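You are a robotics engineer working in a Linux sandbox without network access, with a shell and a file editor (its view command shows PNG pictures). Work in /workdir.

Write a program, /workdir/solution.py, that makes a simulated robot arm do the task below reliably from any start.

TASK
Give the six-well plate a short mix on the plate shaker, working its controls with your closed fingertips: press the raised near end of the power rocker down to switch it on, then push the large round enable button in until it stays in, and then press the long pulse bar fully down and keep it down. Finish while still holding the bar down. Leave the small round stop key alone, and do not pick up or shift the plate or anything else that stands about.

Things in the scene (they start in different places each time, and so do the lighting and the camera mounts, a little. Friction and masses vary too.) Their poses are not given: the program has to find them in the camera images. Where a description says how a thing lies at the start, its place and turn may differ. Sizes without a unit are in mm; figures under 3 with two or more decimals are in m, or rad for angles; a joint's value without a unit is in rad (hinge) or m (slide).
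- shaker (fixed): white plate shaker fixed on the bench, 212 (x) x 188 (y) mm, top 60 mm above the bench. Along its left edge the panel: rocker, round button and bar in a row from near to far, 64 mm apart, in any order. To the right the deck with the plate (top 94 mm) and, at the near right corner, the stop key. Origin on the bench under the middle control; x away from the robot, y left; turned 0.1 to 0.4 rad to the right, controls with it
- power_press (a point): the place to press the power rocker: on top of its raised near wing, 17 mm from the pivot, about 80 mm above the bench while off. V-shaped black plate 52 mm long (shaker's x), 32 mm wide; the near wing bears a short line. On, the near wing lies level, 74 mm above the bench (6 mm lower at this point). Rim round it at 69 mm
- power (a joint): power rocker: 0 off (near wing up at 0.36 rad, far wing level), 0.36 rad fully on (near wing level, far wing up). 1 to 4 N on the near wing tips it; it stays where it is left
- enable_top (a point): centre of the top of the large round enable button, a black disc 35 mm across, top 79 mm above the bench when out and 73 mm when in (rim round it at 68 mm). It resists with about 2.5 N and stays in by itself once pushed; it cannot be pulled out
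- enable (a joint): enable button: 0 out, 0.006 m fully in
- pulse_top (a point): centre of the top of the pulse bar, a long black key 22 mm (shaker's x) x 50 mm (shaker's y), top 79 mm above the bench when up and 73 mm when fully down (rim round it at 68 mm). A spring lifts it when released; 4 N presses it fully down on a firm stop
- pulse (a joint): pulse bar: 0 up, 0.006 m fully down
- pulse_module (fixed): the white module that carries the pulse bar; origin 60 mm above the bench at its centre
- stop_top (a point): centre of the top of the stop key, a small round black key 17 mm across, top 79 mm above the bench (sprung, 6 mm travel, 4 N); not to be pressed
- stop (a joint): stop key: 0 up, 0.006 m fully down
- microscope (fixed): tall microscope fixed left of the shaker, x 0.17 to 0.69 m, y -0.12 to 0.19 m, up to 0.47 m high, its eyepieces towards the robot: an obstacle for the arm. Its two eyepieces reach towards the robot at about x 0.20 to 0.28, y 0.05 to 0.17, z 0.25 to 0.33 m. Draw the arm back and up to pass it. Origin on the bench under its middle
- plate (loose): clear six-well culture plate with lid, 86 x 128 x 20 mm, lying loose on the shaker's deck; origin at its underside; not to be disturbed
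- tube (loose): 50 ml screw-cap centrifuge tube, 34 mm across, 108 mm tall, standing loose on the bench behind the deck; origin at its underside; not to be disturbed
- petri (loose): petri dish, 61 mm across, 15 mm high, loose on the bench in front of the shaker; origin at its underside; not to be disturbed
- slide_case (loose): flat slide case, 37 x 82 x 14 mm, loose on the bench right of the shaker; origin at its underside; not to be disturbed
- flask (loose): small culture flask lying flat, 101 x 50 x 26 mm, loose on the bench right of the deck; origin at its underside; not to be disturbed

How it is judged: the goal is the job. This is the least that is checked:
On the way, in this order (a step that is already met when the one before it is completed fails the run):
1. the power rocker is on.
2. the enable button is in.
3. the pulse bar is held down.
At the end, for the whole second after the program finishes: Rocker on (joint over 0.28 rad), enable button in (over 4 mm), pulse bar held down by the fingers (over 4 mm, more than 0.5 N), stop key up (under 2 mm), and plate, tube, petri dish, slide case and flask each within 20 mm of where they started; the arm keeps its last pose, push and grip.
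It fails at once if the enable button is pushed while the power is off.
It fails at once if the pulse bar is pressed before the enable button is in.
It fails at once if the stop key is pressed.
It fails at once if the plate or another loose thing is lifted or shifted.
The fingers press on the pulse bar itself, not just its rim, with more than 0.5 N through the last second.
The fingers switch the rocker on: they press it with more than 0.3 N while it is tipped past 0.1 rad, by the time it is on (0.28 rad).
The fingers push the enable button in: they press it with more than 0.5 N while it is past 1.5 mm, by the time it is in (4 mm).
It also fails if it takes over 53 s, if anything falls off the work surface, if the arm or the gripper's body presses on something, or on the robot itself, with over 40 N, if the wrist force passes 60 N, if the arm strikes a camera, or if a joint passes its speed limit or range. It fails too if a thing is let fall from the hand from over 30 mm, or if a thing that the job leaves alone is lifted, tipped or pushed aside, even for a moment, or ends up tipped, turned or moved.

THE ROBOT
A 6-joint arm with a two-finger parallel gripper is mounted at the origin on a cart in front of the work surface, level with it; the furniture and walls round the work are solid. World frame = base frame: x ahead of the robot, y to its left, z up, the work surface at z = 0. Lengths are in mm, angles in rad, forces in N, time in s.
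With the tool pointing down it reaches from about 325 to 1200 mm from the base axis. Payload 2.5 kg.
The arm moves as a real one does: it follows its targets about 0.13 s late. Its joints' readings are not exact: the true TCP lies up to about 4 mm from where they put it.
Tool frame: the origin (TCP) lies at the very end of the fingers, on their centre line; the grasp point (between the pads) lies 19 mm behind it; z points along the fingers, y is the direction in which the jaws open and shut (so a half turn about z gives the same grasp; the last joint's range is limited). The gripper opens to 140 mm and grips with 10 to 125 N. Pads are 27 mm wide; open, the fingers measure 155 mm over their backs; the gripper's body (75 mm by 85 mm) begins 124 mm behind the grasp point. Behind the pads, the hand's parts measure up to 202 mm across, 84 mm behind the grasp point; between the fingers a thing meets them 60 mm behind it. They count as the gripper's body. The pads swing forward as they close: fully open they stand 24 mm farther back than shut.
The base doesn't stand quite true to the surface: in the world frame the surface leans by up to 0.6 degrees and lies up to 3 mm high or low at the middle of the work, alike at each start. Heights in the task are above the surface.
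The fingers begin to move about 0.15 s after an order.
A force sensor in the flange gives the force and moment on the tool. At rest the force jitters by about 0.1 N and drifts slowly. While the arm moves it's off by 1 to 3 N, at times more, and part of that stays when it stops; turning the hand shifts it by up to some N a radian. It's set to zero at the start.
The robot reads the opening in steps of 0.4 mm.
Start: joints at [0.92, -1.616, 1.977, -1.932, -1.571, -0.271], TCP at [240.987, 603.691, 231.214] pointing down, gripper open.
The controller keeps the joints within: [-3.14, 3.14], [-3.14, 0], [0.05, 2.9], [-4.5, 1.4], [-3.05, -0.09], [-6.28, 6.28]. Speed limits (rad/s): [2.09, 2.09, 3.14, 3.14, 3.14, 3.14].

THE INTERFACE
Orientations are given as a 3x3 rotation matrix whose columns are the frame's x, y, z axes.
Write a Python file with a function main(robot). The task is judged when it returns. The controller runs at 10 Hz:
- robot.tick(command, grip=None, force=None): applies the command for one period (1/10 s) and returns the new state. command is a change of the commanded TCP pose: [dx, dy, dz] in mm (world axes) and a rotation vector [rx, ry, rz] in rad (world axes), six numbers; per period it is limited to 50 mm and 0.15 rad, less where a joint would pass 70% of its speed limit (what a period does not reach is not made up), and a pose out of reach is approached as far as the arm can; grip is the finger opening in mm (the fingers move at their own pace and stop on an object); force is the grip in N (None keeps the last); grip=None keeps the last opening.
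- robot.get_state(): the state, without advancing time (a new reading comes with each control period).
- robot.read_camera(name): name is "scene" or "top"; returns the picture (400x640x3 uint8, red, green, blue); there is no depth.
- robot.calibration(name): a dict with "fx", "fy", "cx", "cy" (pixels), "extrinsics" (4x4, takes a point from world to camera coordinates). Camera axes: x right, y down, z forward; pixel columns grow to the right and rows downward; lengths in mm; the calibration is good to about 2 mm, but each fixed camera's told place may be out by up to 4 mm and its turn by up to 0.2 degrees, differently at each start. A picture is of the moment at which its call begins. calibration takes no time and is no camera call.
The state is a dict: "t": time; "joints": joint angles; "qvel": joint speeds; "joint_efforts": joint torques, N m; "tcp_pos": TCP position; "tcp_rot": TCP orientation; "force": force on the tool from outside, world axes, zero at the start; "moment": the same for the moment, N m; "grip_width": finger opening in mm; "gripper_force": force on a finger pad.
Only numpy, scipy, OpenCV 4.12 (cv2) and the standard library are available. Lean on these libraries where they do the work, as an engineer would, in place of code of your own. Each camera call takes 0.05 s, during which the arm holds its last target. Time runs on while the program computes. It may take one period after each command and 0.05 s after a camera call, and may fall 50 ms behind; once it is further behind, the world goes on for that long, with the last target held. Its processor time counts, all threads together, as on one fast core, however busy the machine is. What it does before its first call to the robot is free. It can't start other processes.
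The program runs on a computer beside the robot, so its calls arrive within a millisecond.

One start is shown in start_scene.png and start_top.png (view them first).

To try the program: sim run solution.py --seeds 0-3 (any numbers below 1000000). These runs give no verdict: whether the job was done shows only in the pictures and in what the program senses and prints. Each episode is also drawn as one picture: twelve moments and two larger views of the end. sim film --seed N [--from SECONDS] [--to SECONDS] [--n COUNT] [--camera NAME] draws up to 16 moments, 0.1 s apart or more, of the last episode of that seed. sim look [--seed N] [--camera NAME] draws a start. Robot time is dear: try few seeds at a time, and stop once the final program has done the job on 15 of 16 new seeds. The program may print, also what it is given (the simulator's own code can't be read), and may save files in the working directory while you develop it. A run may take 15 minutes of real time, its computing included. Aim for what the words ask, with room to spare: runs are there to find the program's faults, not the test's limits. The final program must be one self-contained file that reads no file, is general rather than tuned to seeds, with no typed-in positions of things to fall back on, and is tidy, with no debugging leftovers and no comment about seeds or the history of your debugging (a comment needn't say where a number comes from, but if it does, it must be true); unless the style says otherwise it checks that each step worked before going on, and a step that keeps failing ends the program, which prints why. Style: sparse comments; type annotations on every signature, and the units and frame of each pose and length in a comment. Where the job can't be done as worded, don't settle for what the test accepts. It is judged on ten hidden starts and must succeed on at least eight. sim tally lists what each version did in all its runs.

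View /workdir/start_scene.png

View /workdir/start_top.png

```bash
cd /workdir; ls -la; sim --help; python3 -c "import cv2,scipy,numpy;print(cv2.__version__,scipy.__version__,numpy.__version__)"; nproc
```

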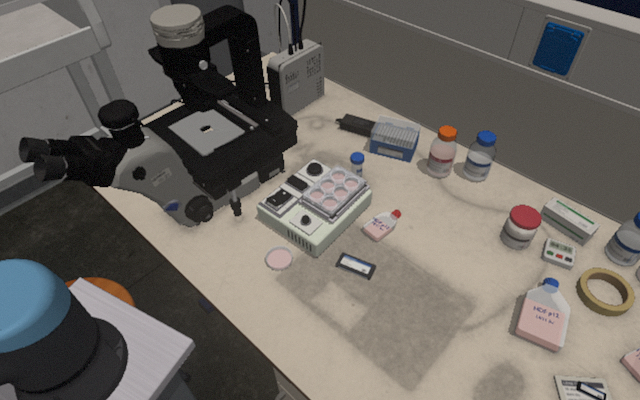

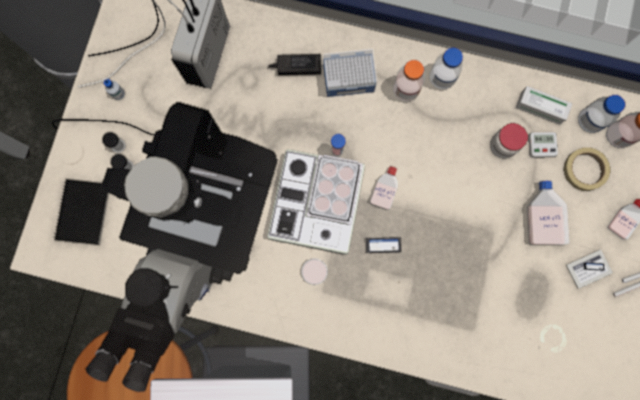

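```text
total 800
drwxr-xr-x  3 agent agent   4096 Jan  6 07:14 .
drwxr-xr-x 23 root  root    4096 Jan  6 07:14 ..
drwxr-xr-x  2 agent agent   4096 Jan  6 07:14 pics
-rw-r--r--  1 agent agent 429142 Jan  1  1970 start_scene.png
-rw-r--r--  1 agent agent 374270 Jan  1  1970 start_top.png
usage: sim [-h] {run,look,film,tally} ...

positional arguments:
  {run,look,film,tally}

options:
  -h, --help            show this help message and exit
4.12.0 1.16.1 2.3.5
4
```

```bash
cd /workdir; sim run --help; sim look --help; sim film --help; ls pics; mkdir -p d
cat > cap.py <<'E'
import numpy as np, pickle, os, time
def main(robot):
    s=robot.get_state()
    d={'s':s}
    for n in ('scene','top'):
        d[n]=[robot.read_camera(n) for _ in range(4)]
        d[n+'_cal']=robot.calibration(n)
    k=len([f for f in os.listdir('d') if f.startswith('cap')])
    fn=f'd/cap{time.time_ns()}.pkl'
    pickle.dump(d,open(fn,'wb'))
    print(fn, d['top_cal'],d['scene_cal'])
    print(s)
E
sim run cap.py --seeds 0-1; ls d pics
```

```text
usage: sim run [-h] [--seeds SEEDS] [--film] program

positional arguments:
  program

options:
  -h, --help     show this help message and exit
  --seeds SEEDS
  --film
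usage: sim look [-h] [--seed SEED] [--camera CAMERA]

options:
  -h, --help       show this help message and exit
  --seed SEED
  --camera CAMERA
usage: sim film [-h] [--seed SEED] [--from START] [--to STOP] [--n N]
                [--camera CAMERA]

options:
  -h, --help       show this help message and exit
  --seed SEED
  --from START
  --to STOP
  --n N
  --camera CAMERA
seed 0: ran (1.7 s)
  peaks (forces smoothed over 0.04 s; joint_speed as a share of its limit): {'wrist_N': 0.03, 'joint_speed': 0.0}
  printed:
    d/cap1799219693222153309.pkl {'fx': 592.7645176678345, 'fy': 592.7645176678345, 'cx': 324.2432946829596, 'cy': 194.96387129116303, 'extrinsics': array([[ 4.05335765e-03, -9.99956035e-01,  8.45570795e-03,
            -2.20418933e+02],
           [-9.88846256e-01, -5.26698333e-03, -1.48846700e-01,
             5.48773828e+02],
           [ 1.48884692e-01, -7.75806624e-03, -9.88824130e-01,
             1.30768431e+03],
           [ 0.00000000e+00,  0.00000000e+00,  0.00000000e+00,
             1.00000000e+00]])} {'fx': 442.7224157697138, 'fy': 442.7224157697138, 'cx': 322.93829954511966, 'cy': 197.97919034040297, 'extrinsics': array([[ 5.02778410e-01, -8.64240817e-01, -1.73689443e-02,
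            -4.72973230e+02],
           [-6.50936556e-01, -3.65313258e-01, -6.65453096e-01,
             2.96169894e+02],
           [ 5.68766622e-01,  3.45881530e-01, -7.46237560e-01,
             8.36117726e+02],
           [ 0.00000000e+00,  0.00000000e+00,  0.00000000e+00,
             1.00000000e+00]])}
    {'t': 0.0, 'joints': array([ 0.91998825, -1.61630633,  1.97742244, -1.93189562, -1.57080081,
           -0.27103049]), 'qvel': array([ 0.00094205, -0.00055124, -0.00196545, -0.00054316, -0.00194509,
            0.00015982]), 'joint_efforts': array([-6.49590685e-02, -3.98385721e+01, -4.47196524e+01, -4.29081380e+00,
           -7.51621197e-03,  7.93164055e-03]), 'tcp_pos': array([240.98564485, 603.67683732, 231.20237092]), 'tcp_rot': array([[ 3.70713916e-01,  9.28747109e-01, -6.62575752e-06],
           [ 9.28747109e-01, -3.70713916e-01, -1.60961623e-05],
           [-1.74055247e-05, -1.86581788e-07, -1.00000000e+00]]), 'force': array([0., 0., 0.]), 'moment': array([-4.70849380e-05, -6.62500120e-04,  4.00753212e-04]), 'gripper_force': 0.0, 'grip_width': 139.84000000000003}
seed 1: ran (1.7 s)
  peaks (forces smoothed over 0.04 s; joint_speed as a share of its limit): {'wrist_N': 0.03, 'joint_speed': 0.0}
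  printed:
    d/cap1799219693126356395.pkl {'fx': 592.7645176678345, 'fy': 592.7645176678345, 'cx': 324.2432946829596, 'cy': 194.96387129116303, 'extrinsics': array([[-1.92341876e-02, -9.99745887e-01,  1.17562088e-02,
            -2.28178881e+02],
           [-9.92053093e-01,  1.76212257e-02, -1.24579905e-01,
             5.23310944e+02],
           [ 1.24341089e-01, -1.40589765e-02, -9.92139929e-01,
             1.31625841e+03],
           [ 0.00000000e+00,  0.00000000e+00,  0.00000000e+00,
             1.00000000e+00]])} {'fx': 442.7224157697138, 'fy': 442.7224157697138, 'cx': 322.93829954511966, 'cy': 197.97919034040297, 'extrinsics': array([[ 5.16152316e-01, -8.56495434e-01,  1.53549969e-03,
            -4.75809489e+02],
           [-6.31343022e-01, -3.81678325e-01, -6.75076029e-01,
             3.14700241e+02],
           [ 5.78785603e-01,  3.47472629e-01, -7.37746568e-01,
             8.18834718e+02],
           [ 0.00000000e+00,  0.00000000e+00,  0.00000000e+00,
             1.00000000e+00]])}
    {'t': 0.0, 'joints': array([ 0.92000246, -1.6162933 ,  1.97740262, -1.93190977, -1.57079679,
           -0.2709929 ]), 'qvel': array([-0.00044927,  0.00042954, -0.0016687 ,  0.00021046,  0.00192652,
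            0.00191534]), 'joint_efforts': array([-6.06311677e-02, -3.98647428e+01, -4.47097746e+01, -4.28784993e+00,
            1.45378071e-02,  1.85338137e-02]), 'tcp_pos': array([240.9861491 , 603.69457821, 231.20887624]), 'tcp_rot': array([[ 3.70735627e-01,  9.28738442e-01,  2.86627037e-06],
           [ 9.28738442e-01, -3.70735627e-01,  2.99527989e-06],
           [ 3.84446013e-06,  1.55155851e-06, -1.00000000e+00]]), 'force': array([0., 0., 0.]), 'moment': array([0.00767875, 0.00511887, 0.00289344]), 'gripper_force': 0.0, 'grip_width': 139.84000000000003}
2 run
d:
cap1799219693126356395.pkl
cap1799219693222153309.pkl

pics:
```

```bash
cd /workdir; sim run cap.py --seeds 2-13 | grep -E "^seed|d/cap" | cut -c1-40 > caplog; cat caplog; ls . pics
cat > view.py <<'E'
import pickle,glob,cv2,numpy as np
fs=sorted(glob.glob('d/cap*.pkl'))
def rect(d,n,z,x0=250,x1=650,y0=-420,y1=-20,s=1.0):
    c=d[n+'_cal'];E=c['extrinsics']
    im=np.mean(d[n],0).astype(np.float32)
    X,Y=np.meshgrid(np.arange(x1,x0,-s),np.arange(y1,y0,-s),indexing='ij')
    P=np.stack([X,Y,X*0+z,X*0+1],-1)@E.T
    u=c['fx']*P[...,0]/P[...,2]+c['cx'];v=c['fy']*P[...,1]/P[...,2]+c['cy']
    return cv2.remap(im,u.astype('f4'),v.astype('f4'),cv2.INTER_CUBIC).clip(0,255).astype('u1')[...,::-1]
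if __name__=='__main__':
  ds=[pickle.load(open(f,'rb')) for f in fs]
  for n in('top','scene'):
    t=[rect(d,n,79) for d in ds[:12]]
    cv2.imwrite(f'v_{n}.png',np.vstack([np.hstack(t[i:i+4]) for i in (0,4,8)]))
  d=ds[0]
  print(np.std(np.array(d['top'],float),0,ddof=1).mean())
  cv2.imwrite('z.png',np.hstack([cv2.resize(d[n][0][130:290,230:400,::-1],None,fx=5,fy=5,interpolation=cv2.INTER_CUBIC) for n in('top','scene')]))
E
python3 view.py
```

View /workdir/v_top.png

View /workdir/v_scene.png

View /workdir/z.png

```text
seed 2: ran (1.7 s)
    d/cap1799219709023157297.pkl {'fx': 
seed 3: ran (1.7 s)
    d/cap1799219708976896130.pkl {'fx': 
seed 4: ran (1.7 s)
    d/cap1799219709954233502.pkl {'fx': 
seed 5: ran (1.7 s)
    d/cap1799219709788841381.pkl {'fx': 
seed 6: ran (1.7 s)
    d/cap1799219714517662890.pkl {'fx': 
seed 7: ran (1.7 s)
    d/cap1799219715524430050.pkl {'fx': 
seed 8: ran (1.7 s)
    d/cap1799219715890186888.pkl {'fx': 
seed 9: ran (1.7 s)
    d/cap1799219715677194711.pkl {'fx': 
seed 10: ran (1.7 s)
    d/cap1799219719567928639.pkl {'fx': 
seed 11: ran (1.7 s)
    d/cap1799219720472818885.pkl {'fx': 
seed 12: ran (1.7 s)
    d/cap1799219720739984459.pkl {'fx': 
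seed 13: ran (1.7 s)
    d/cap1799219721160076014.pkl {'fx': 
.:
cap.py
caplog
d
pics
start_scene.png
start_top.png

pics:
1.2342821843549403
```

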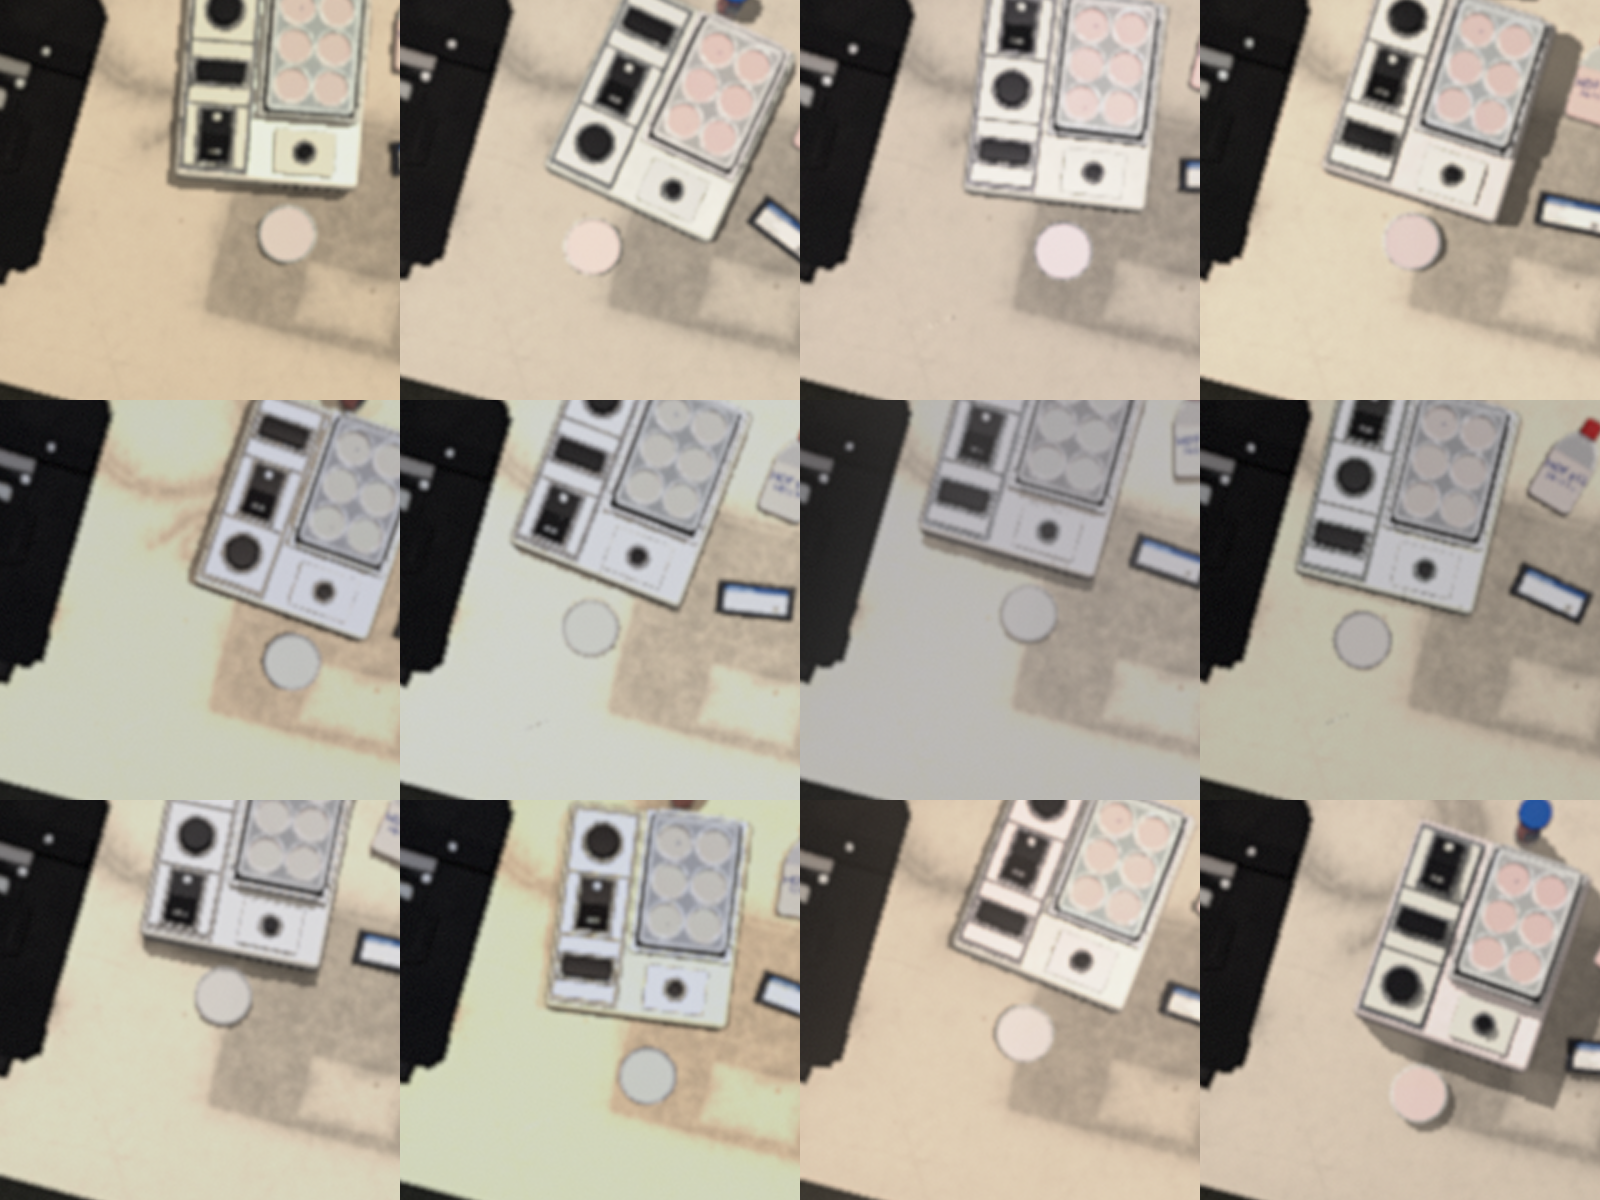

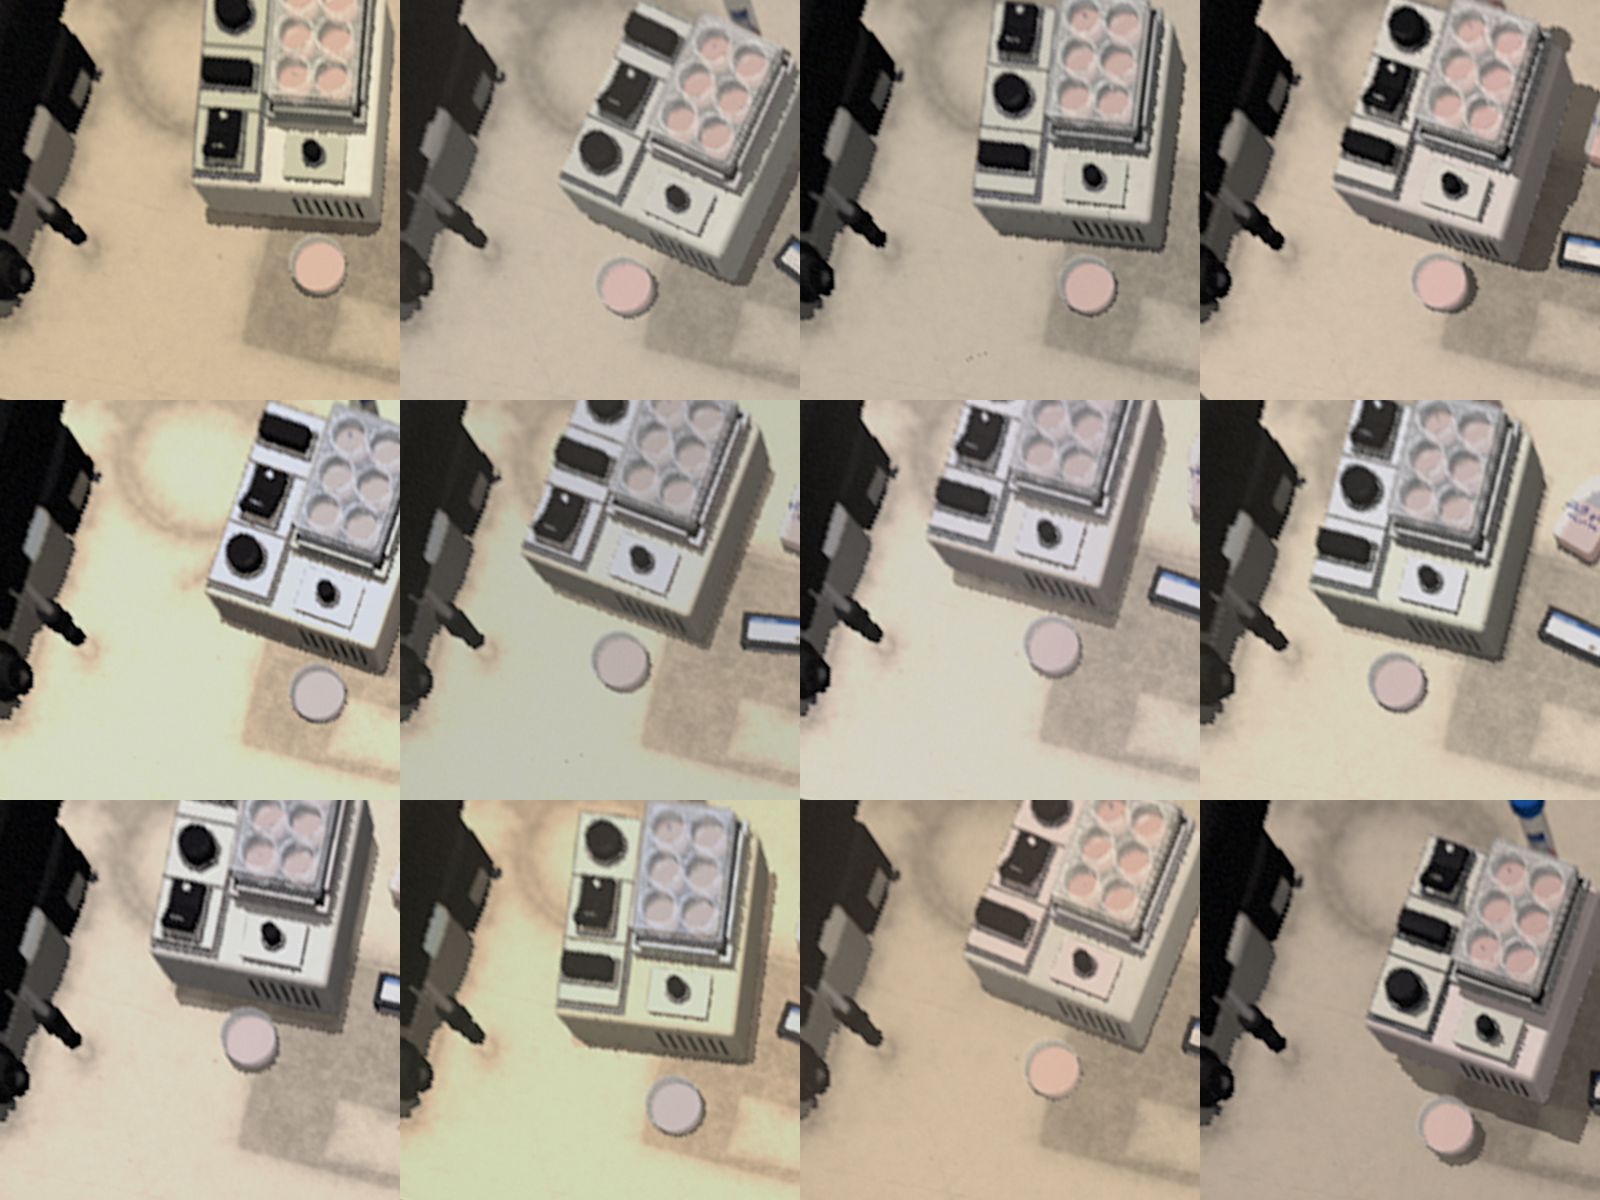

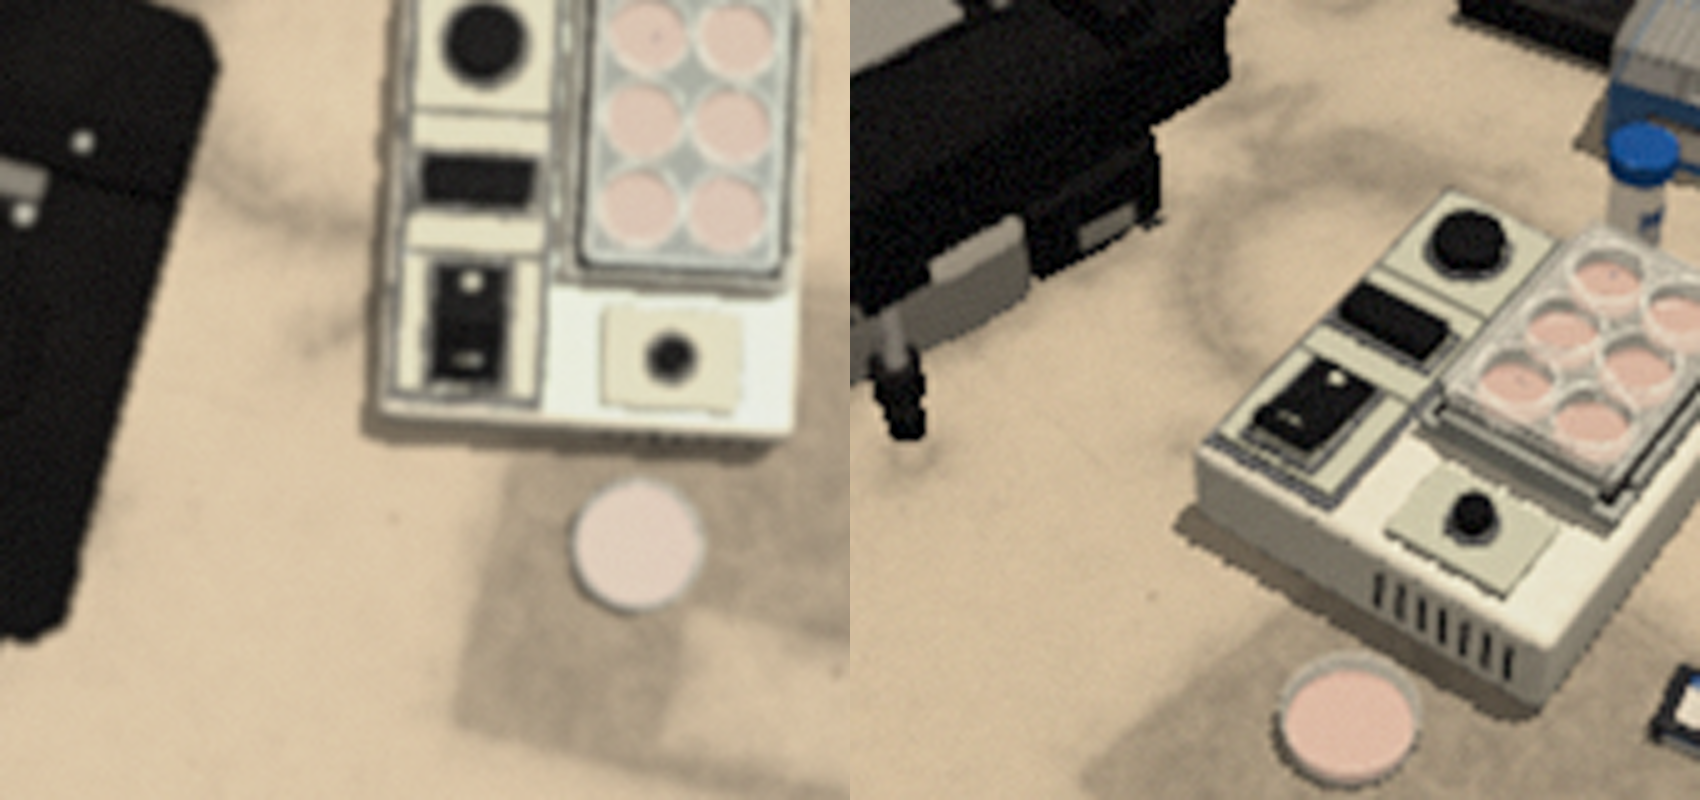

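```bash
cd /workdir
cat > per.py <<'E'
import itertools, time, pickle, glob
import cv2, numpy as np
from scipy.optimize import minimize
PITCH=64.; Z=73.
def lay(order): return {n:(i-1)*PITCH for i,n in enumerate(order)}
def darkness(order,x,y):
    at=lay(order)
    d=np.minimum.reduce([np.maximum(abs(x-at['power'])-27,abs(y)-17),np.hypot(x-at['enable'],y)-18.5,np.maximum(abs(x-at['pulse'])-12,abs(y)-26)])
    return np.clip(.5-d/5,0,1)
def sample(im,c,X,Y,z=Z):
    P=np.stack([X,Y,X*0+z,X*0+1],-1)@c['extrinsics'].T
    u=c['fx']*P[...,0]/P[...,2]+c['cx'];v=c['fy']*P[...,1]/P[...,2]+c['cy']
    return cv2.remap(im,u.astype('f4'),v.astype('f4'),cv2.INTER_CUBIC,borderMode=cv2.BORDER_REPLICATE)
PX,PY=np.meshgrid(np.arange(-94,94.1,1.),np.arange(-30,30.1,1.),indexing='ij')
def search(im,c):
    out={}
    X,Y=np.meshgrid(np.arange(-400,400,2.),np.arange(-350,350,2.),indexing='ij')
    for yaw in np.arange(-.45,-.04,.05):
        cs,sn=np.cos(yaw),np.sin(yaw)
        WX,WY=600+cs*X-sn*Y,-250+sn*X+cs*Y
        r=sample(im,c,WX,WY)
        for o in itertools.permutations(('power','enable','pulse')):
            T=-darkness(o,PX[::2,::2],PY[::2,::2]).astype('f4')
            m=cv2.matchTemplate(r,T,cv2.TM_CCOEFF_NORMED)
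            _,s,_,(j,i)=cv2.minMaxLoc(m)
            i+=T.shape[0]//2;j+=T.shape[1]//2
            if s>out.get(o,(0,))[0]: out[o]=(s,WX[i,j],WY[i,j],yaw)
    return sorted(out.items(),key=lambda k:-k[1][0])
def refine(im,c,o,p):
    T=darkness(o,PX,PY).ravel()
    def f(q):
        cs,sn=np.cos(q[2]/60),np.sin(q[2]/60)
        return np.corrcoef(sample(im,c,q[0]+cs*PX-sn*PY,q[1]+sn*PX+cs*PY).ravel(),T)[0,1]
    p=np.array([p[0],p[1],p[2]*60])
    r=minimize(f,p,method='Nelder-Mead',options=dict(initial_simplex=np.vstack([p,p+3*np.eye(3)]),xatol=.05,fatol=1e-4))
    return r.x/[1,1,60],-r.fun
np.set_printoptions(precision=2,suppress=True)
for f in sorted(glob.glob('d/cap*.pkl')):
    d=pickle.load(open(f,'rb'));R={}
    t=time.process_time()
    for n in('top','scene'):
        im=np.mean(d[n],(0,3)).astype('f4');c=d[n+'_cal']
        s=search(im,c);p,sc=refine(im,c,s[0][0],s[0][1][1:]);R[n]=p
        print(n[:3],[k[:2] for k in s[0][0]],'%.2f %.2f'%(s[0][1][0],s[1][1][0]),p,'%.2f'%sc,end=' | ')
    print(R['scene']-R['top'],'%.1f'%(time.process_time()-t))
E
python3 per.py
```

```text
top ['po', 'pu', 'en'] 0.93 0.75 [ 579.13 -239.98   -0.08] 0.95 | sce ['po', 'pu', 'en'] 0.86 0.74 [ 583.06 -244.96   -0.08] 0.88 | [ 3.93 -4.98 -0.  ] 0.3
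top ['en', 'po', 'pu'] 0.94 0.78 [ 566.28 -241.36   -0.43] 0.95 | sce ['en', 'po', 'pu'] 0.84 0.70 [ 562.15 -242.25   -0.43] 0.85 | [-4.13 -0.89  0.  ] 0.3
top ['pu', 'en', 'po'] 0.94 0.80 [ 562.28 -231.43   -0.12] 0.95 | sce ['pu', 'en', 'po'] 0.88 0.72 [ 561.91 -228.66   -0.12] 0.89 | [-0.37  2.77 -0.  ] 0.3
top ['pu', 'po', 'en'] 0.93 0.79 [ 573.88 -207.31   -0.31] 0.95 | sce ['pu', 'po', 'en'] 0.85 0.71 [ 567.44 -205.13   -0.33] 0.85 | [-6.43  2.18 -0.02] 0.3
top ['en', 'po', 'pu'] 0.95 0.76 [ 558.5  -282.86   -0.34] 0.96 | sce ['en', 'po', 'pu'] 0.87 0.77 [ 561.27 -282.35   -0.32] 0.88 | [2.77 0.52 0.01] 0.3
top ['po', 'pu', 'en'] 0.95 0.76 [ 595.41 -199.69   -0.37] 0.96 | sce ['po', 'pu', 'en'] 0.85 0.70 [ 597.18 -199.71   -0.37] 0.86 | [ 1.76 -0.02  0.  ] 0.3
top ['pu', 'po', 'en'] 0.95 0.75 [ 615.96 -200.69   -0.28] 0.95 | sce ['pu', 'po', 'en'] 0.86 0.71 [ 618.17 -197.66   -0.29] 0.86 | [ 2.21  3.03 -0.01] 0.3
top ['pu', 'en', 'po'] 0.94 0.76 [ 574.63 -174.22   -0.24] 0.95 | sce ['pu', 'en', 'po'] 0.85 0.71 [ 569.55 -176.24   -0.26] 0.85 | [-5.07 -2.02 -0.02] 0.3
top ['po', 'en', 'pu'] 0.95 0.76 [ 615.56 -215.78   -0.2 ] 0.95 | sce ['po', 'en', 'pu'] 0.85 0.73 [ 610.62 -214.     -0.19] 0.86 | [-4.94  1.78  0.01] 0.3
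top ['pu', 'po', 'en'] 0.95 0.76 [ 546.6  -214.38   -0.13] 0.96 | sce ['pu', 'po', 'en'] 0.87 0.76 [ 551.24 -213.06   -0.13] 0.88 | [ 4.63  1.32 -0.01] 0.3
top ['pu', 'po', 'en'] 0.94 0.76 [ 592.12 -244.34   -0.38] 0.95 | sce ['pu', 'po', 'en'] 0.85 0.70 [ 594.73 -243.12   -0.4 ] 0.85 | [ 2.6   1.22 -0.02] 0.3
top ['en', 'pu', 'po'] 0.91 0.76 [ 525.51 -241.92   -0.33] 0.92 | sce ['en', 'pu', 'po'] 0.80 0.68 [ 525.66 -242.57   -0.33] 0.81 | [ 0.14 -0.65  0.  ] 0.3
top ['po', 'pu', 'en'] 0.94 0.75 [ 542.46 -254.83   -0.37] 0.95 | sce ['po', 'pu', 'en'] 0.84 0.71 [ 542.42 -259.47   -0.37] 0.84 | [-0.04 -4.64  0.  ] 0.3
top ['po', 'en', 'pu'] 0.93 0.75 [ 597.59 -188.29   -0.22] 0.95 | sce ['po', 'en', 'pu'] 0.84 0.73 [ 594.74 -188.48   -0.22] 0.85 | [-2.85 -0.18  0.  ] 0.3
```

```bash
cd /workdir
cat > solution.py <<'E'
"""Switch the plate shaker on, enable it and hold its pulse bar down.

Lengths are in mm, angles in rad, forces in N. Positions are in the world (base)
frame unless marked "panel": origin at the middle control, x along the row of
controls away from the robot, y to its left.
"""
import itertools
from dataclasses import dataclass
from typing import Any

import cv2
import numpy as np
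from scipy.optimize import minimize
from scipy.spatial.transform import Rotation

CONTROLS = ("power", "enable", "pulse")
PITCH = 64.0  # mm between controls along panel x
OUTLINE_Z = 73.0  # mm, world: half way up the controls' black sides
ROCKER_AIM = -18.0  # mm along panel x from the rocker's pivot
DOWN_Z = {"power": 74.0, "enable": 73.0, "pulse": 73.0}  # mm above the bench, pressed

PASS_Z = 560.0  # mm, world: TCP height that clears the microscope
PASS_RADIUS = 540.0  # mm from the base axis while passing it
HOVER_Z = 105.0  # mm, world: TCP height between controls
PROBE_Z = 90.0  # mm, world: TCP height at which a press begins
PERIOD = 0.1  # s


class StepFailed(Exception):
    pass


@dataclass
class Panel:
    order: tuple[str, ...]  # near to far
    xy: np.ndarray  # mm, world: the middle control
    yaw: float  # rad about world z

    def aim(self, name: str) -> np.ndarray:
        """Where to press a control: x, y in mm, world."""
        along = (self.order.index(name) - 1) * PITCH + (ROCKER_AIM if name == "power" else 0.0)
        return self.xy + along * np.array([np.cos(self.yaw), np.sin(self.yaw)])

    def tool_rotation(self) -> Rotation:
        """Tool in world: pointing down, the fingertips' thin side along panel x."""
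        c, s = np.cos(self.yaw), np.sin(self.yaw)
        return Rotation.from_matrix([[-s, c, 0], [c, s, 0], [0, 0, -1]])


def grid(half_x: float, half_y: float, step: float) -> np.ndarray:
    """Points (rows, columns, 2) in mm about the origin; x runs along the first axis."""
    axes = (np.arange(-half, half + step / 2, step) for half in (half_x, half_y))
    return np.stack(np.meshgrid(*axes, indexing="ij"), axis=-1)


def place(points: np.ndarray, xy: np.ndarray, yaw: float) -> np.ndarray:
    """Points in mm from a frame at xy (mm, world), turned by yaw (rad), into the world."""
    c, s = np.cos(yaw), np.sin(yaw)
    return points @ np.array([[c, s], [-s, c]]) + xy


def rectify(image: np.ndarray, calibration: dict, points: np.ndarray) -> np.ndarray:
    """Brightness at x, y points (mm, world) on the plane of the controls."""
    extrinsics = np.asarray(calibration["extrinsics"])[:3]
    camera = points @ extrinsics[:, :2].T + OUTLINE_Z * extrinsics[:, 2] + extrinsics[:, 3]
    pixels = camera[..., :2] / camera[..., 2:] * [calibration["fx"], calibration["fy"]]
    pixels += [calibration["cx"], calibration["cy"]]
    return cv2.remap(image, pixels.astype(np.float32), None, cv2.INTER_CUBIC,
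                     borderMode=cv2.BORDER_REPLICATE)


def panel_template(order: tuple[str, ...], points: np.ndarray) -> np.ndarray:
    """Expected brightness at points (mm, panel): black controls with soft edges on white."""
    x = {name: np.abs(points[..., 0] - (i - 1) * PITCH) for i, name in enumerate(order)}
    y = np.abs(points[..., 1])
    outside = np.minimum.reduce([np.maximum(x["power"] - 27, y - 17),
                                 np.hypot(x["enable"], y) - 18.5,
                                 np.maximum(x["pulse"] - 12, y - 26)])
    return np.clip(0.5 + outside / 5, 0, 1).astype(np.float32)


def fit_panel(image: np.ndarray, calibration: dict) -> tuple[Panel, float]:
    """The panel that best matches one grey picture, and its correlation."""
    patch = grid(94, 30, 2)
    templates = {order: panel_template(order, patch) for order in itertools.permutations(CONTROLS)}
    bench, bench_middle = grid(400, 350, 2), np.array([600.0, -250.0])  # mm, world: area searched
    matches = []
    for yaw in np.arange(-0.5, 0.01, 0.05):
        points = place(bench, bench_middle, yaw)
        view = rectify(image, calibration, points)
        for order, template in templates.items():
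            _, score, _, (column, row) = cv2.minMaxLoc(
                cv2.matchTemplate(view, template, cv2.TM_CCOEFF_NORMED))
            xy = points[row + patch.shape[0] // 2, column + patch.shape[1] // 2]
            matches.append((score, order, *xy, yaw))
    _, order, x, y, yaw = max(matches)

    def mismatch(pose: np.ndarray) -> float:
        """pose: x, y in mm and yaw in rad, world."""
        view = rectify(image, calibration, place(patch, pose[:2], pose[2]))
        return -np.corrcoef(view.ravel(), templates[order].ravel())[0, 1]

    start = np.array([x, y, yaw])
    simplex = np.vstack([start, start + np.diag([3, 3, 0.05])])
    fit = minimize(mismatch, start, method="Nelder-Mead",
                   options={"initial_simplex": simplex, "xatol": 0.02})
    return Panel(order, fit.x[:2], fit.x[2]), -fit.fun


def find_panel(robot: Any) -> Panel:
    """Fit the panel in both cameras and average the fits, which must agree."""
    for _ in range(3):
        fits = []
        for camera in ("top", "scene"):
            image = np.mean([robot.read_camera(camera) for _ in range(3)], axis=(0, 3))
            fits.append(fit_panel(image.astype(np.float32), robot.calibration(camera)))
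        (top, top_score), (scene, scene_score) = fits
        gap = np.linalg.norm(top.xy - scene.xy)
        print("DBG", fits)
        if top.order == scene.order and gap < 18 and min(top_score, scene_score) > 0.6:
            return Panel(top.order, (top.xy + scene.xy) / 2, (top.yaw + scene.yaw) / 2)
    raise StepFailed(f"the cameras do not agree on the panel: {fits}")


class Arm:
    """Keeps the commanded TCP pose (mm, world) and moves it smoothly, fingers shut."""

    def __init__(self, robot: Any) -> None:
        self.robot = robot
        self.state = robot.get_state()
        self.target = np.array(self.state["tcp_pos"], dtype=float)
        self.rotation = Rotation.from_matrix(self.state["tcp_rot"])

    @property
    def position(self) -> np.ndarray:
        """Measured TCP, mm, world."""
        return np.asarray(self.state["tcp_pos"])

    def step(self, shift: np.ndarray, turn: np.ndarray = np.zeros(3)) -> None:
        """One period; shift in mm and turn as a rotation vector in rad, world."""
        self.state = self.robot.tick([*shift, *turn], grip=0.0, force=40.0)
        self.target = self.target + shift
        self.rotation = Rotation.from_rotvec(turn) * self.rotation
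        s=self.state; LOG.append([s['t'],*self.target,*s['tcp_pos'],*s['force'],s['grip_width'],*s['joints']])

    def rest(self, periods: int) -> np.ndarray:
        """Hold the target; returns the force readings (periods, 3) in N, world."""
        readings = []
        for _ in range(periods):
            self.step(np.zeros(3))
            readings.append(self.state["force"])
        return np.array(readings)

    def follow(self, waypoints: np.ndarray, speed: float, rotation: Rotation | None = None) -> None:
        """Ease through waypoints (mm, world) at a mean speed in mm/s, turning to rotation."""
        path = np.vstack([self.target, waypoints])
        distance = np.r_[0, np.cumsum(np.linalg.norm(np.diff(path, axis=0), axis=1))]
        periods = max(5, int(np.ceil(distance[-1] / speed / PERIOD)))
        turn = np.zeros(3) if rotation is None else (rotation * self.rotation.inv()).as_rotvec()
        progress = (1 - np.cos(np.linspace(0, np.pi, periods + 1))) / 2
        for before, share in itertools.pairwise(progress):
            point = np.array([np.interp(share * distance[-1], distance, axis) for axis in path.T])
            self.step(point - self.target, (share - before) * turn)


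def pass_microscope(arm: Arm, panel: Panel) -> None:
    goal = panel.aim("power")
    bearings = np.linspace(np.arctan2(arm.target[1], arm.target[0]), np.arctan2(goal[1], goal[0]), 20)
    arc = [[PASS_RADIUS * np.cos(b), PASS_RADIUS * np.sin(b), PASS_Z] for b in bearings]
    arm.follow(arc[0], 220)
    arm.follow(arc[1:], 250, panel.tool_rotation())
    arm.follow([*goal, 160], 200)
    arm.rest(3)

LOG=[]
def main(robot: Any) -> None:
    import pickle,time
    panel = find_panel(robot)
    arm = Arm(robot)
    pass_microscope(arm, panel)
    pics=[]
    for name in CONTROLS:
        arm.follow([*panel.aim(name), HOVER_Z], 70)
        arm.follow([*panel.aim(name), PROBE_Z], 40)
        f0=arm.rest(6)[-3:].mean(0)
        print(name,arm.state['t'],arm.target,arm.position,f0)
        while arm.target[2]>62:
            arm.step(np.array([0,0,-.5]))
            f=arm.state['force']-f0
            if arm.target[2]<85: print('  %.1f %.2f'%(arm.target[2],arm.position[2]),np.round(f,1))
            if f[2]>8: break
        print(np.round(arm.rest(5)-f0,1)[:,2],arm.position)
        pics.append(robot.read_camera('scene'))
        if name!='pulse': arm.follow([*panel.aim(name), HOVER_Z], 60)
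    pickle.dump((LOG,pics),open(f'd/log{time.time_ns()}.pkl','wb'))
E
cp solution.py t1.py; sim run t1.py --seeds 0; ls pics
```

```text
seed 0: ran (27.93 s, 0.38 s of it while the program computed)
  peaks (forces smoothed over 0.04 s; joint_speed as a share of its limit): {'wrist_N': 28.42, 'joint_speed': 0.34}
  printed:
    DBG [(Panel(order=('enable', 'power', 'pulse'), xy=array([ 566.2189672 , -241.36619306]), yaw=np.float64(-0.4313893375813628)), np.float64(0.9518620496437756)), (Panel(order=('enable', 'power', 'pulse'), xy=array([ 562.08452243, -242.212402  ]), yaw=np.float64(-0.4301062998427418)), np.float64(0.8469800863509844))]
    power 10.0833 [ 547.79597729 -234.27338984   90.        ] [ 547.79125559 -234.27552968   90.00554498] [ 0.18855788 -0.25274772  0.21385259]
      84.5 85.08 [-0.1  0.3 -0.2]
      84.0 84.63 [-1.3  0.7  1.5]
      83.5 84.10 [-2.4  1.   1.8]
      83.0 83.58 [-2.   1.2  1.4]
      82.5 83.08 [-1.7  1.   1.6]
      82.0 82.59 [-1.6  1.1  2. ]
      81.5 82.08 [-1.2  0.9  1.6]
      81.0 81.59 [-1.6  0.8  1.4]
      80.5 81.06 [-1.   0.9  1.6]
      80.0 80.60 [-1.2  0.7  1.4]
      79.5 80.11 [-0.7  0.8  1.3]
      79.0 79.61 [-1.   0.8  1.3]
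      78.5 79.10 [-1.2  1.2  1.5]
      78.0 78.61 [-0.9  0.9  1.6]
      77.5 78.10 [-0.8  0.9  1.4]
      77.0 77.61 [-1.   0.8  1.3]
      76.5 77.10 [-1.1  0.9  1.6]
      76.0 76.64 [-1.6  1.6  5.3]
      75.5 76.44 [-6.8  5.3 16.4]
    [24.  24.8 25.  24.7 24.8] [ 547.97446685 -234.43666014   76.28378517]
    enable 15.8333 [ 505.99790471 -215.06607018   90.        ] [ 505.98950064 -215.06687238   89.99801122] [ 0.17409791 -0.04085285  0.16688444]
      84.5 85.09 [ 0.4 -0.1  0. ]
      84.0 84.59 [ 0.  -0.1  0.4]
      83.5 84.06 [0.1 0.1 0.5]
      83.0 83.60 [-0.  -0.3  0.4]
      82.5 83.09 [ 0.  -0.  -0.1]
      82.0 82.59 [ 0.  -0.3 -0.2]
      81.5 82.09 [ 0.  -0.3 -0.6]
      81.0 81.59 [-0.1 -0.  -0.5]
      80.5 81.09 [-0.3  0.1 -0.4]
      80.0 80.65 [-1.2  1.   2.1]
      79.5 80.18 [-0.9  0.9  2.5]
      79.0 79.68 [-0.8  0.7  2.6]
      78.5 79.18 [-0.9  0.8  2.6]
      78.0 78.69 [-1.   0.3  2.3]
      77.5 78.19 [-0.6  0.2  2.4]
      77.0 77.68 [-1.   0.4  2.6]
      76.5 77.21 [-0.8  0.4  2.8]
      76.0 76.68 [-0.7  0.4  2.1]
      75.5 76.19 [-0.9  0.7  2.6]
      75.0 75.69 [-1.1  0.8  2.5]
      74.5 75.37 [-5.1  4.  14.2]
    [23.7 25.1 25.4 24.8 25.3] [ 506.24531348 -215.29370435   75.26761182]
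    pulse 23.0833 [ 622.30558493 -268.51252488   90.        ] [ 622.30744414 -268.51547701   90.01118351] [2.73705900e-01 2.51188988e-04 4.23657702e-02]
      84.5 85.10 [-0.1 -0.   0.1]
      84.0 84.60 [0.4 0.1 0.2]
      83.5 84.08 [-0.  -0.4  0.1]
      83.0 83.60 [-0.1 -0.1 -0.1]
      82.5 83.10 [0.1 0.  0.4]
      82.0 82.60 [-0.3  0.4  0.4]
      81.5 82.07 [-0.7  0.3  1.3]
      81.0 81.65 [-0.7  0.6  1.8]
      80.5 81.18 [-0.8  0.4  2. ]
      80.0 80.68 [-0.9  0.7  1.6]
      79.5 80.18 [-1.   0.4  2. ]
      79.0 79.71 [-1.1  0.3  2.5]
      78.5 79.22 [-1.1  0.6  2.3]
      78.0 78.71 [-1.2  0.8  3. ]
      77.5 78.23 [-0.9  0.6  2.8]
      77.0 77.76 [-1.5  0.8  3.3]
      76.5 77.24 [-1.3  1.   3.9]
      76.0 76.77 [-1.5  0.8  4. ]
      75.5 76.26 [-1.7  0.9  4.5]
      75.0 75.89 [-4.4  2.8 11.2]
    [17.4 18.1 18.  18.2 18.1] [ 622.49294811 -268.66522879   75.72461665]
seed 0 drawn, picture: /workdir/pics/film_15_0.png
1 run
film_15_0.png
```

View /workdir/pics/film_15_0.png

```bash
cd /workdir; python3 -c "
import pickle,glob,cv2,numpy as np
np.set_printoptions(precision=1,suppress=True,linewidth=200)
L,p=pickle.load(open(sorted(glob.glob('d/log*'))[-1],'rb'));L=np.array(L)
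print(L[:90:3,:11])
cv2.imwrite('z.png',np.hstack([cv2.resize(i[130:250,250:380,::-1],None,fx=5,fy=5,interpolation=cv2.INTER_CUBIC) for i in p]))
"
```

View /workdir/z.png

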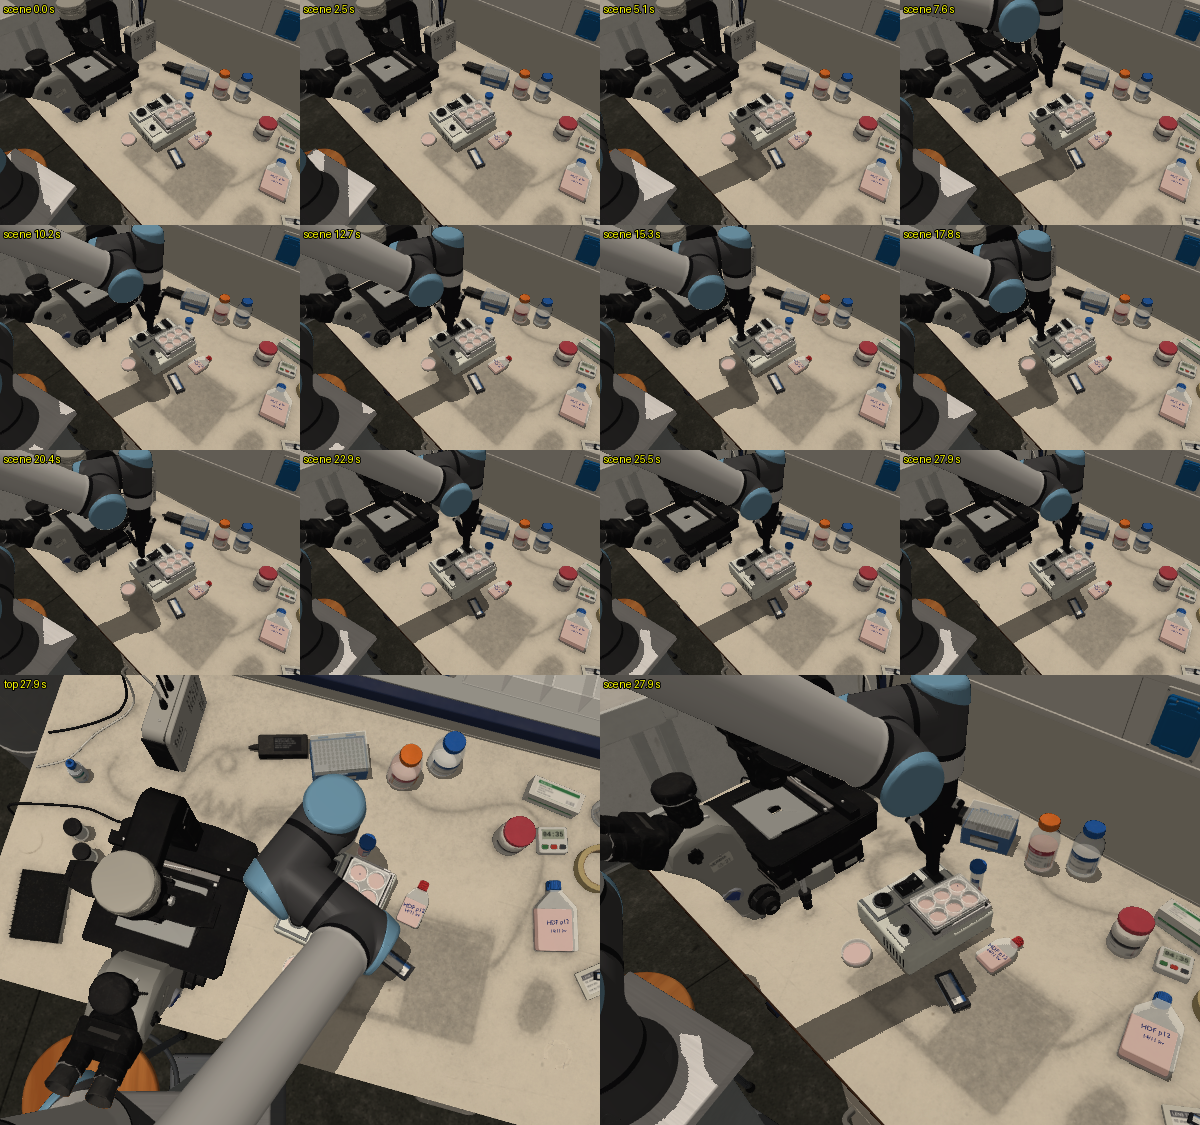

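```text
[[   0.8  240.6  602.7  234.4  240.9  603.5  231.6   -0.4    0.4   -0.5  139.8]
 [   1.1  235.   588.7  279.4  237.7  595.5  257.    -0.1    1.1   -1.3   80.2]
 [   1.4  224.6  562.6  363.5  229.2  573.9  327.8    0.6    1.7   -0.9    5.3]
 [   1.7  212.8  533.1  458.5  217.8  545.   421.6   -0.5    0.1   -0.5    0. ]
 [   2.   203.6  510.1  532.3  207.2  518.6  506.6   -0.    -0.4    0.3    0. ]
 [   2.3  200.2  501.5  560.   201.1  503.6  554.1   -0.     0.4    0.8    0. ]
 [   2.6  214.4  495.2  560.   206.3  498.8  560.    -0.7    0.5   -0.1    0. ]
 [   2.9  255.2  475.4  560.   237.1  484.9  560.    -0.6   -0.1    0.     0. ]
 [   3.2  316.4  437.4  560.   291.   454.5  560.    -0.9    0.1   -0.6    0. ]
 [   3.5  387.2  376.4  560.   359.   402.9  560.    -0.4    1.7   -0.5    0. ]
 [   3.8  454.   291.6  560.   428.9  327.4  560.     0.1    0.2    0.8    0. ]
 [   4.1  505.7  189.   560.   487.8  231.2  560.     0.7   -0.6    0.1    0. ]
 [   4.4  533.7   79.   560.   525.5  122.7  559.9   -1.2    1.3   -0.4    0. ]
 [   4.7  539.1  -24.8  560.   539.7   15.2  559.9   -0.    -1.8    0.6    0. ]
 [   5.   528.  -111.   560.   534.   -78.9  559.9    1.6   -0.2    0.6    0. ]
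 [   5.3  511.6 -172.5  560.   518.3 -150.5  559.9    0.8   -0.6   -0.6    0. ]
 [   5.6  499.  -205.9  560.   503.1 -195.1  559.9   -0.3   -0.2    0.2    0. ]
 [   5.9  496.8 -212.5  557.8  496.9 -211.6  559.7    0.4   -0.1    0.5    0. ]
 [   6.2  501.  -214.2  525.2  499.  -213.5  541.5   -0.1   -0.1    1.6    0. ]
 [   6.5  509.3 -217.8  460.   506.  -216.5  488.3   -0.8   -0.4    0.8    0. ]
 [   6.8  520.2 -222.5  374.9  516.2 -220.9  409.6   -0.4   -0.6    0.2    0. ]
 [   7.1  531.5 -227.3  286.9  527.5 -225.8  321.2    0.5    0.1    0.5    0. ]
 [   7.4  540.9 -231.3  213.4  537.7 -230.1  240.4    0.2    0.1    0.1    0. ]
 [   7.7  546.7 -233.8  168.9  544.7 -233.   183.3   -0.7   -0.    -0.2    0. ]
 [   8.   547.8 -234.3  160.   547.5 -234.1  160.9   -0.    -0.2   -0.3    0. ]
 [   8.3  547.8 -234.3  157.9  547.8 -234.3  159.7    0.2    0.1    0.6    0. ]
 [   8.6  547.8 -234.3  132.5  547.9 -234.4  144.3    0.2    0.2   -0.     0. ]
 [   8.9  547.8 -234.3  107.1  547.7 -234.2  115.2   -0.     0.1   -0.6    0. ]
 [   9.2  547.8 -234.3   99.8  547.8 -234.3  103.6    0.1   -0.2    0.8    0. ]
 [   9.5  547.8 -234.3   90.   547.7 -234.2   92.5    0.3   -0.2   -0.     0. ]]
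```

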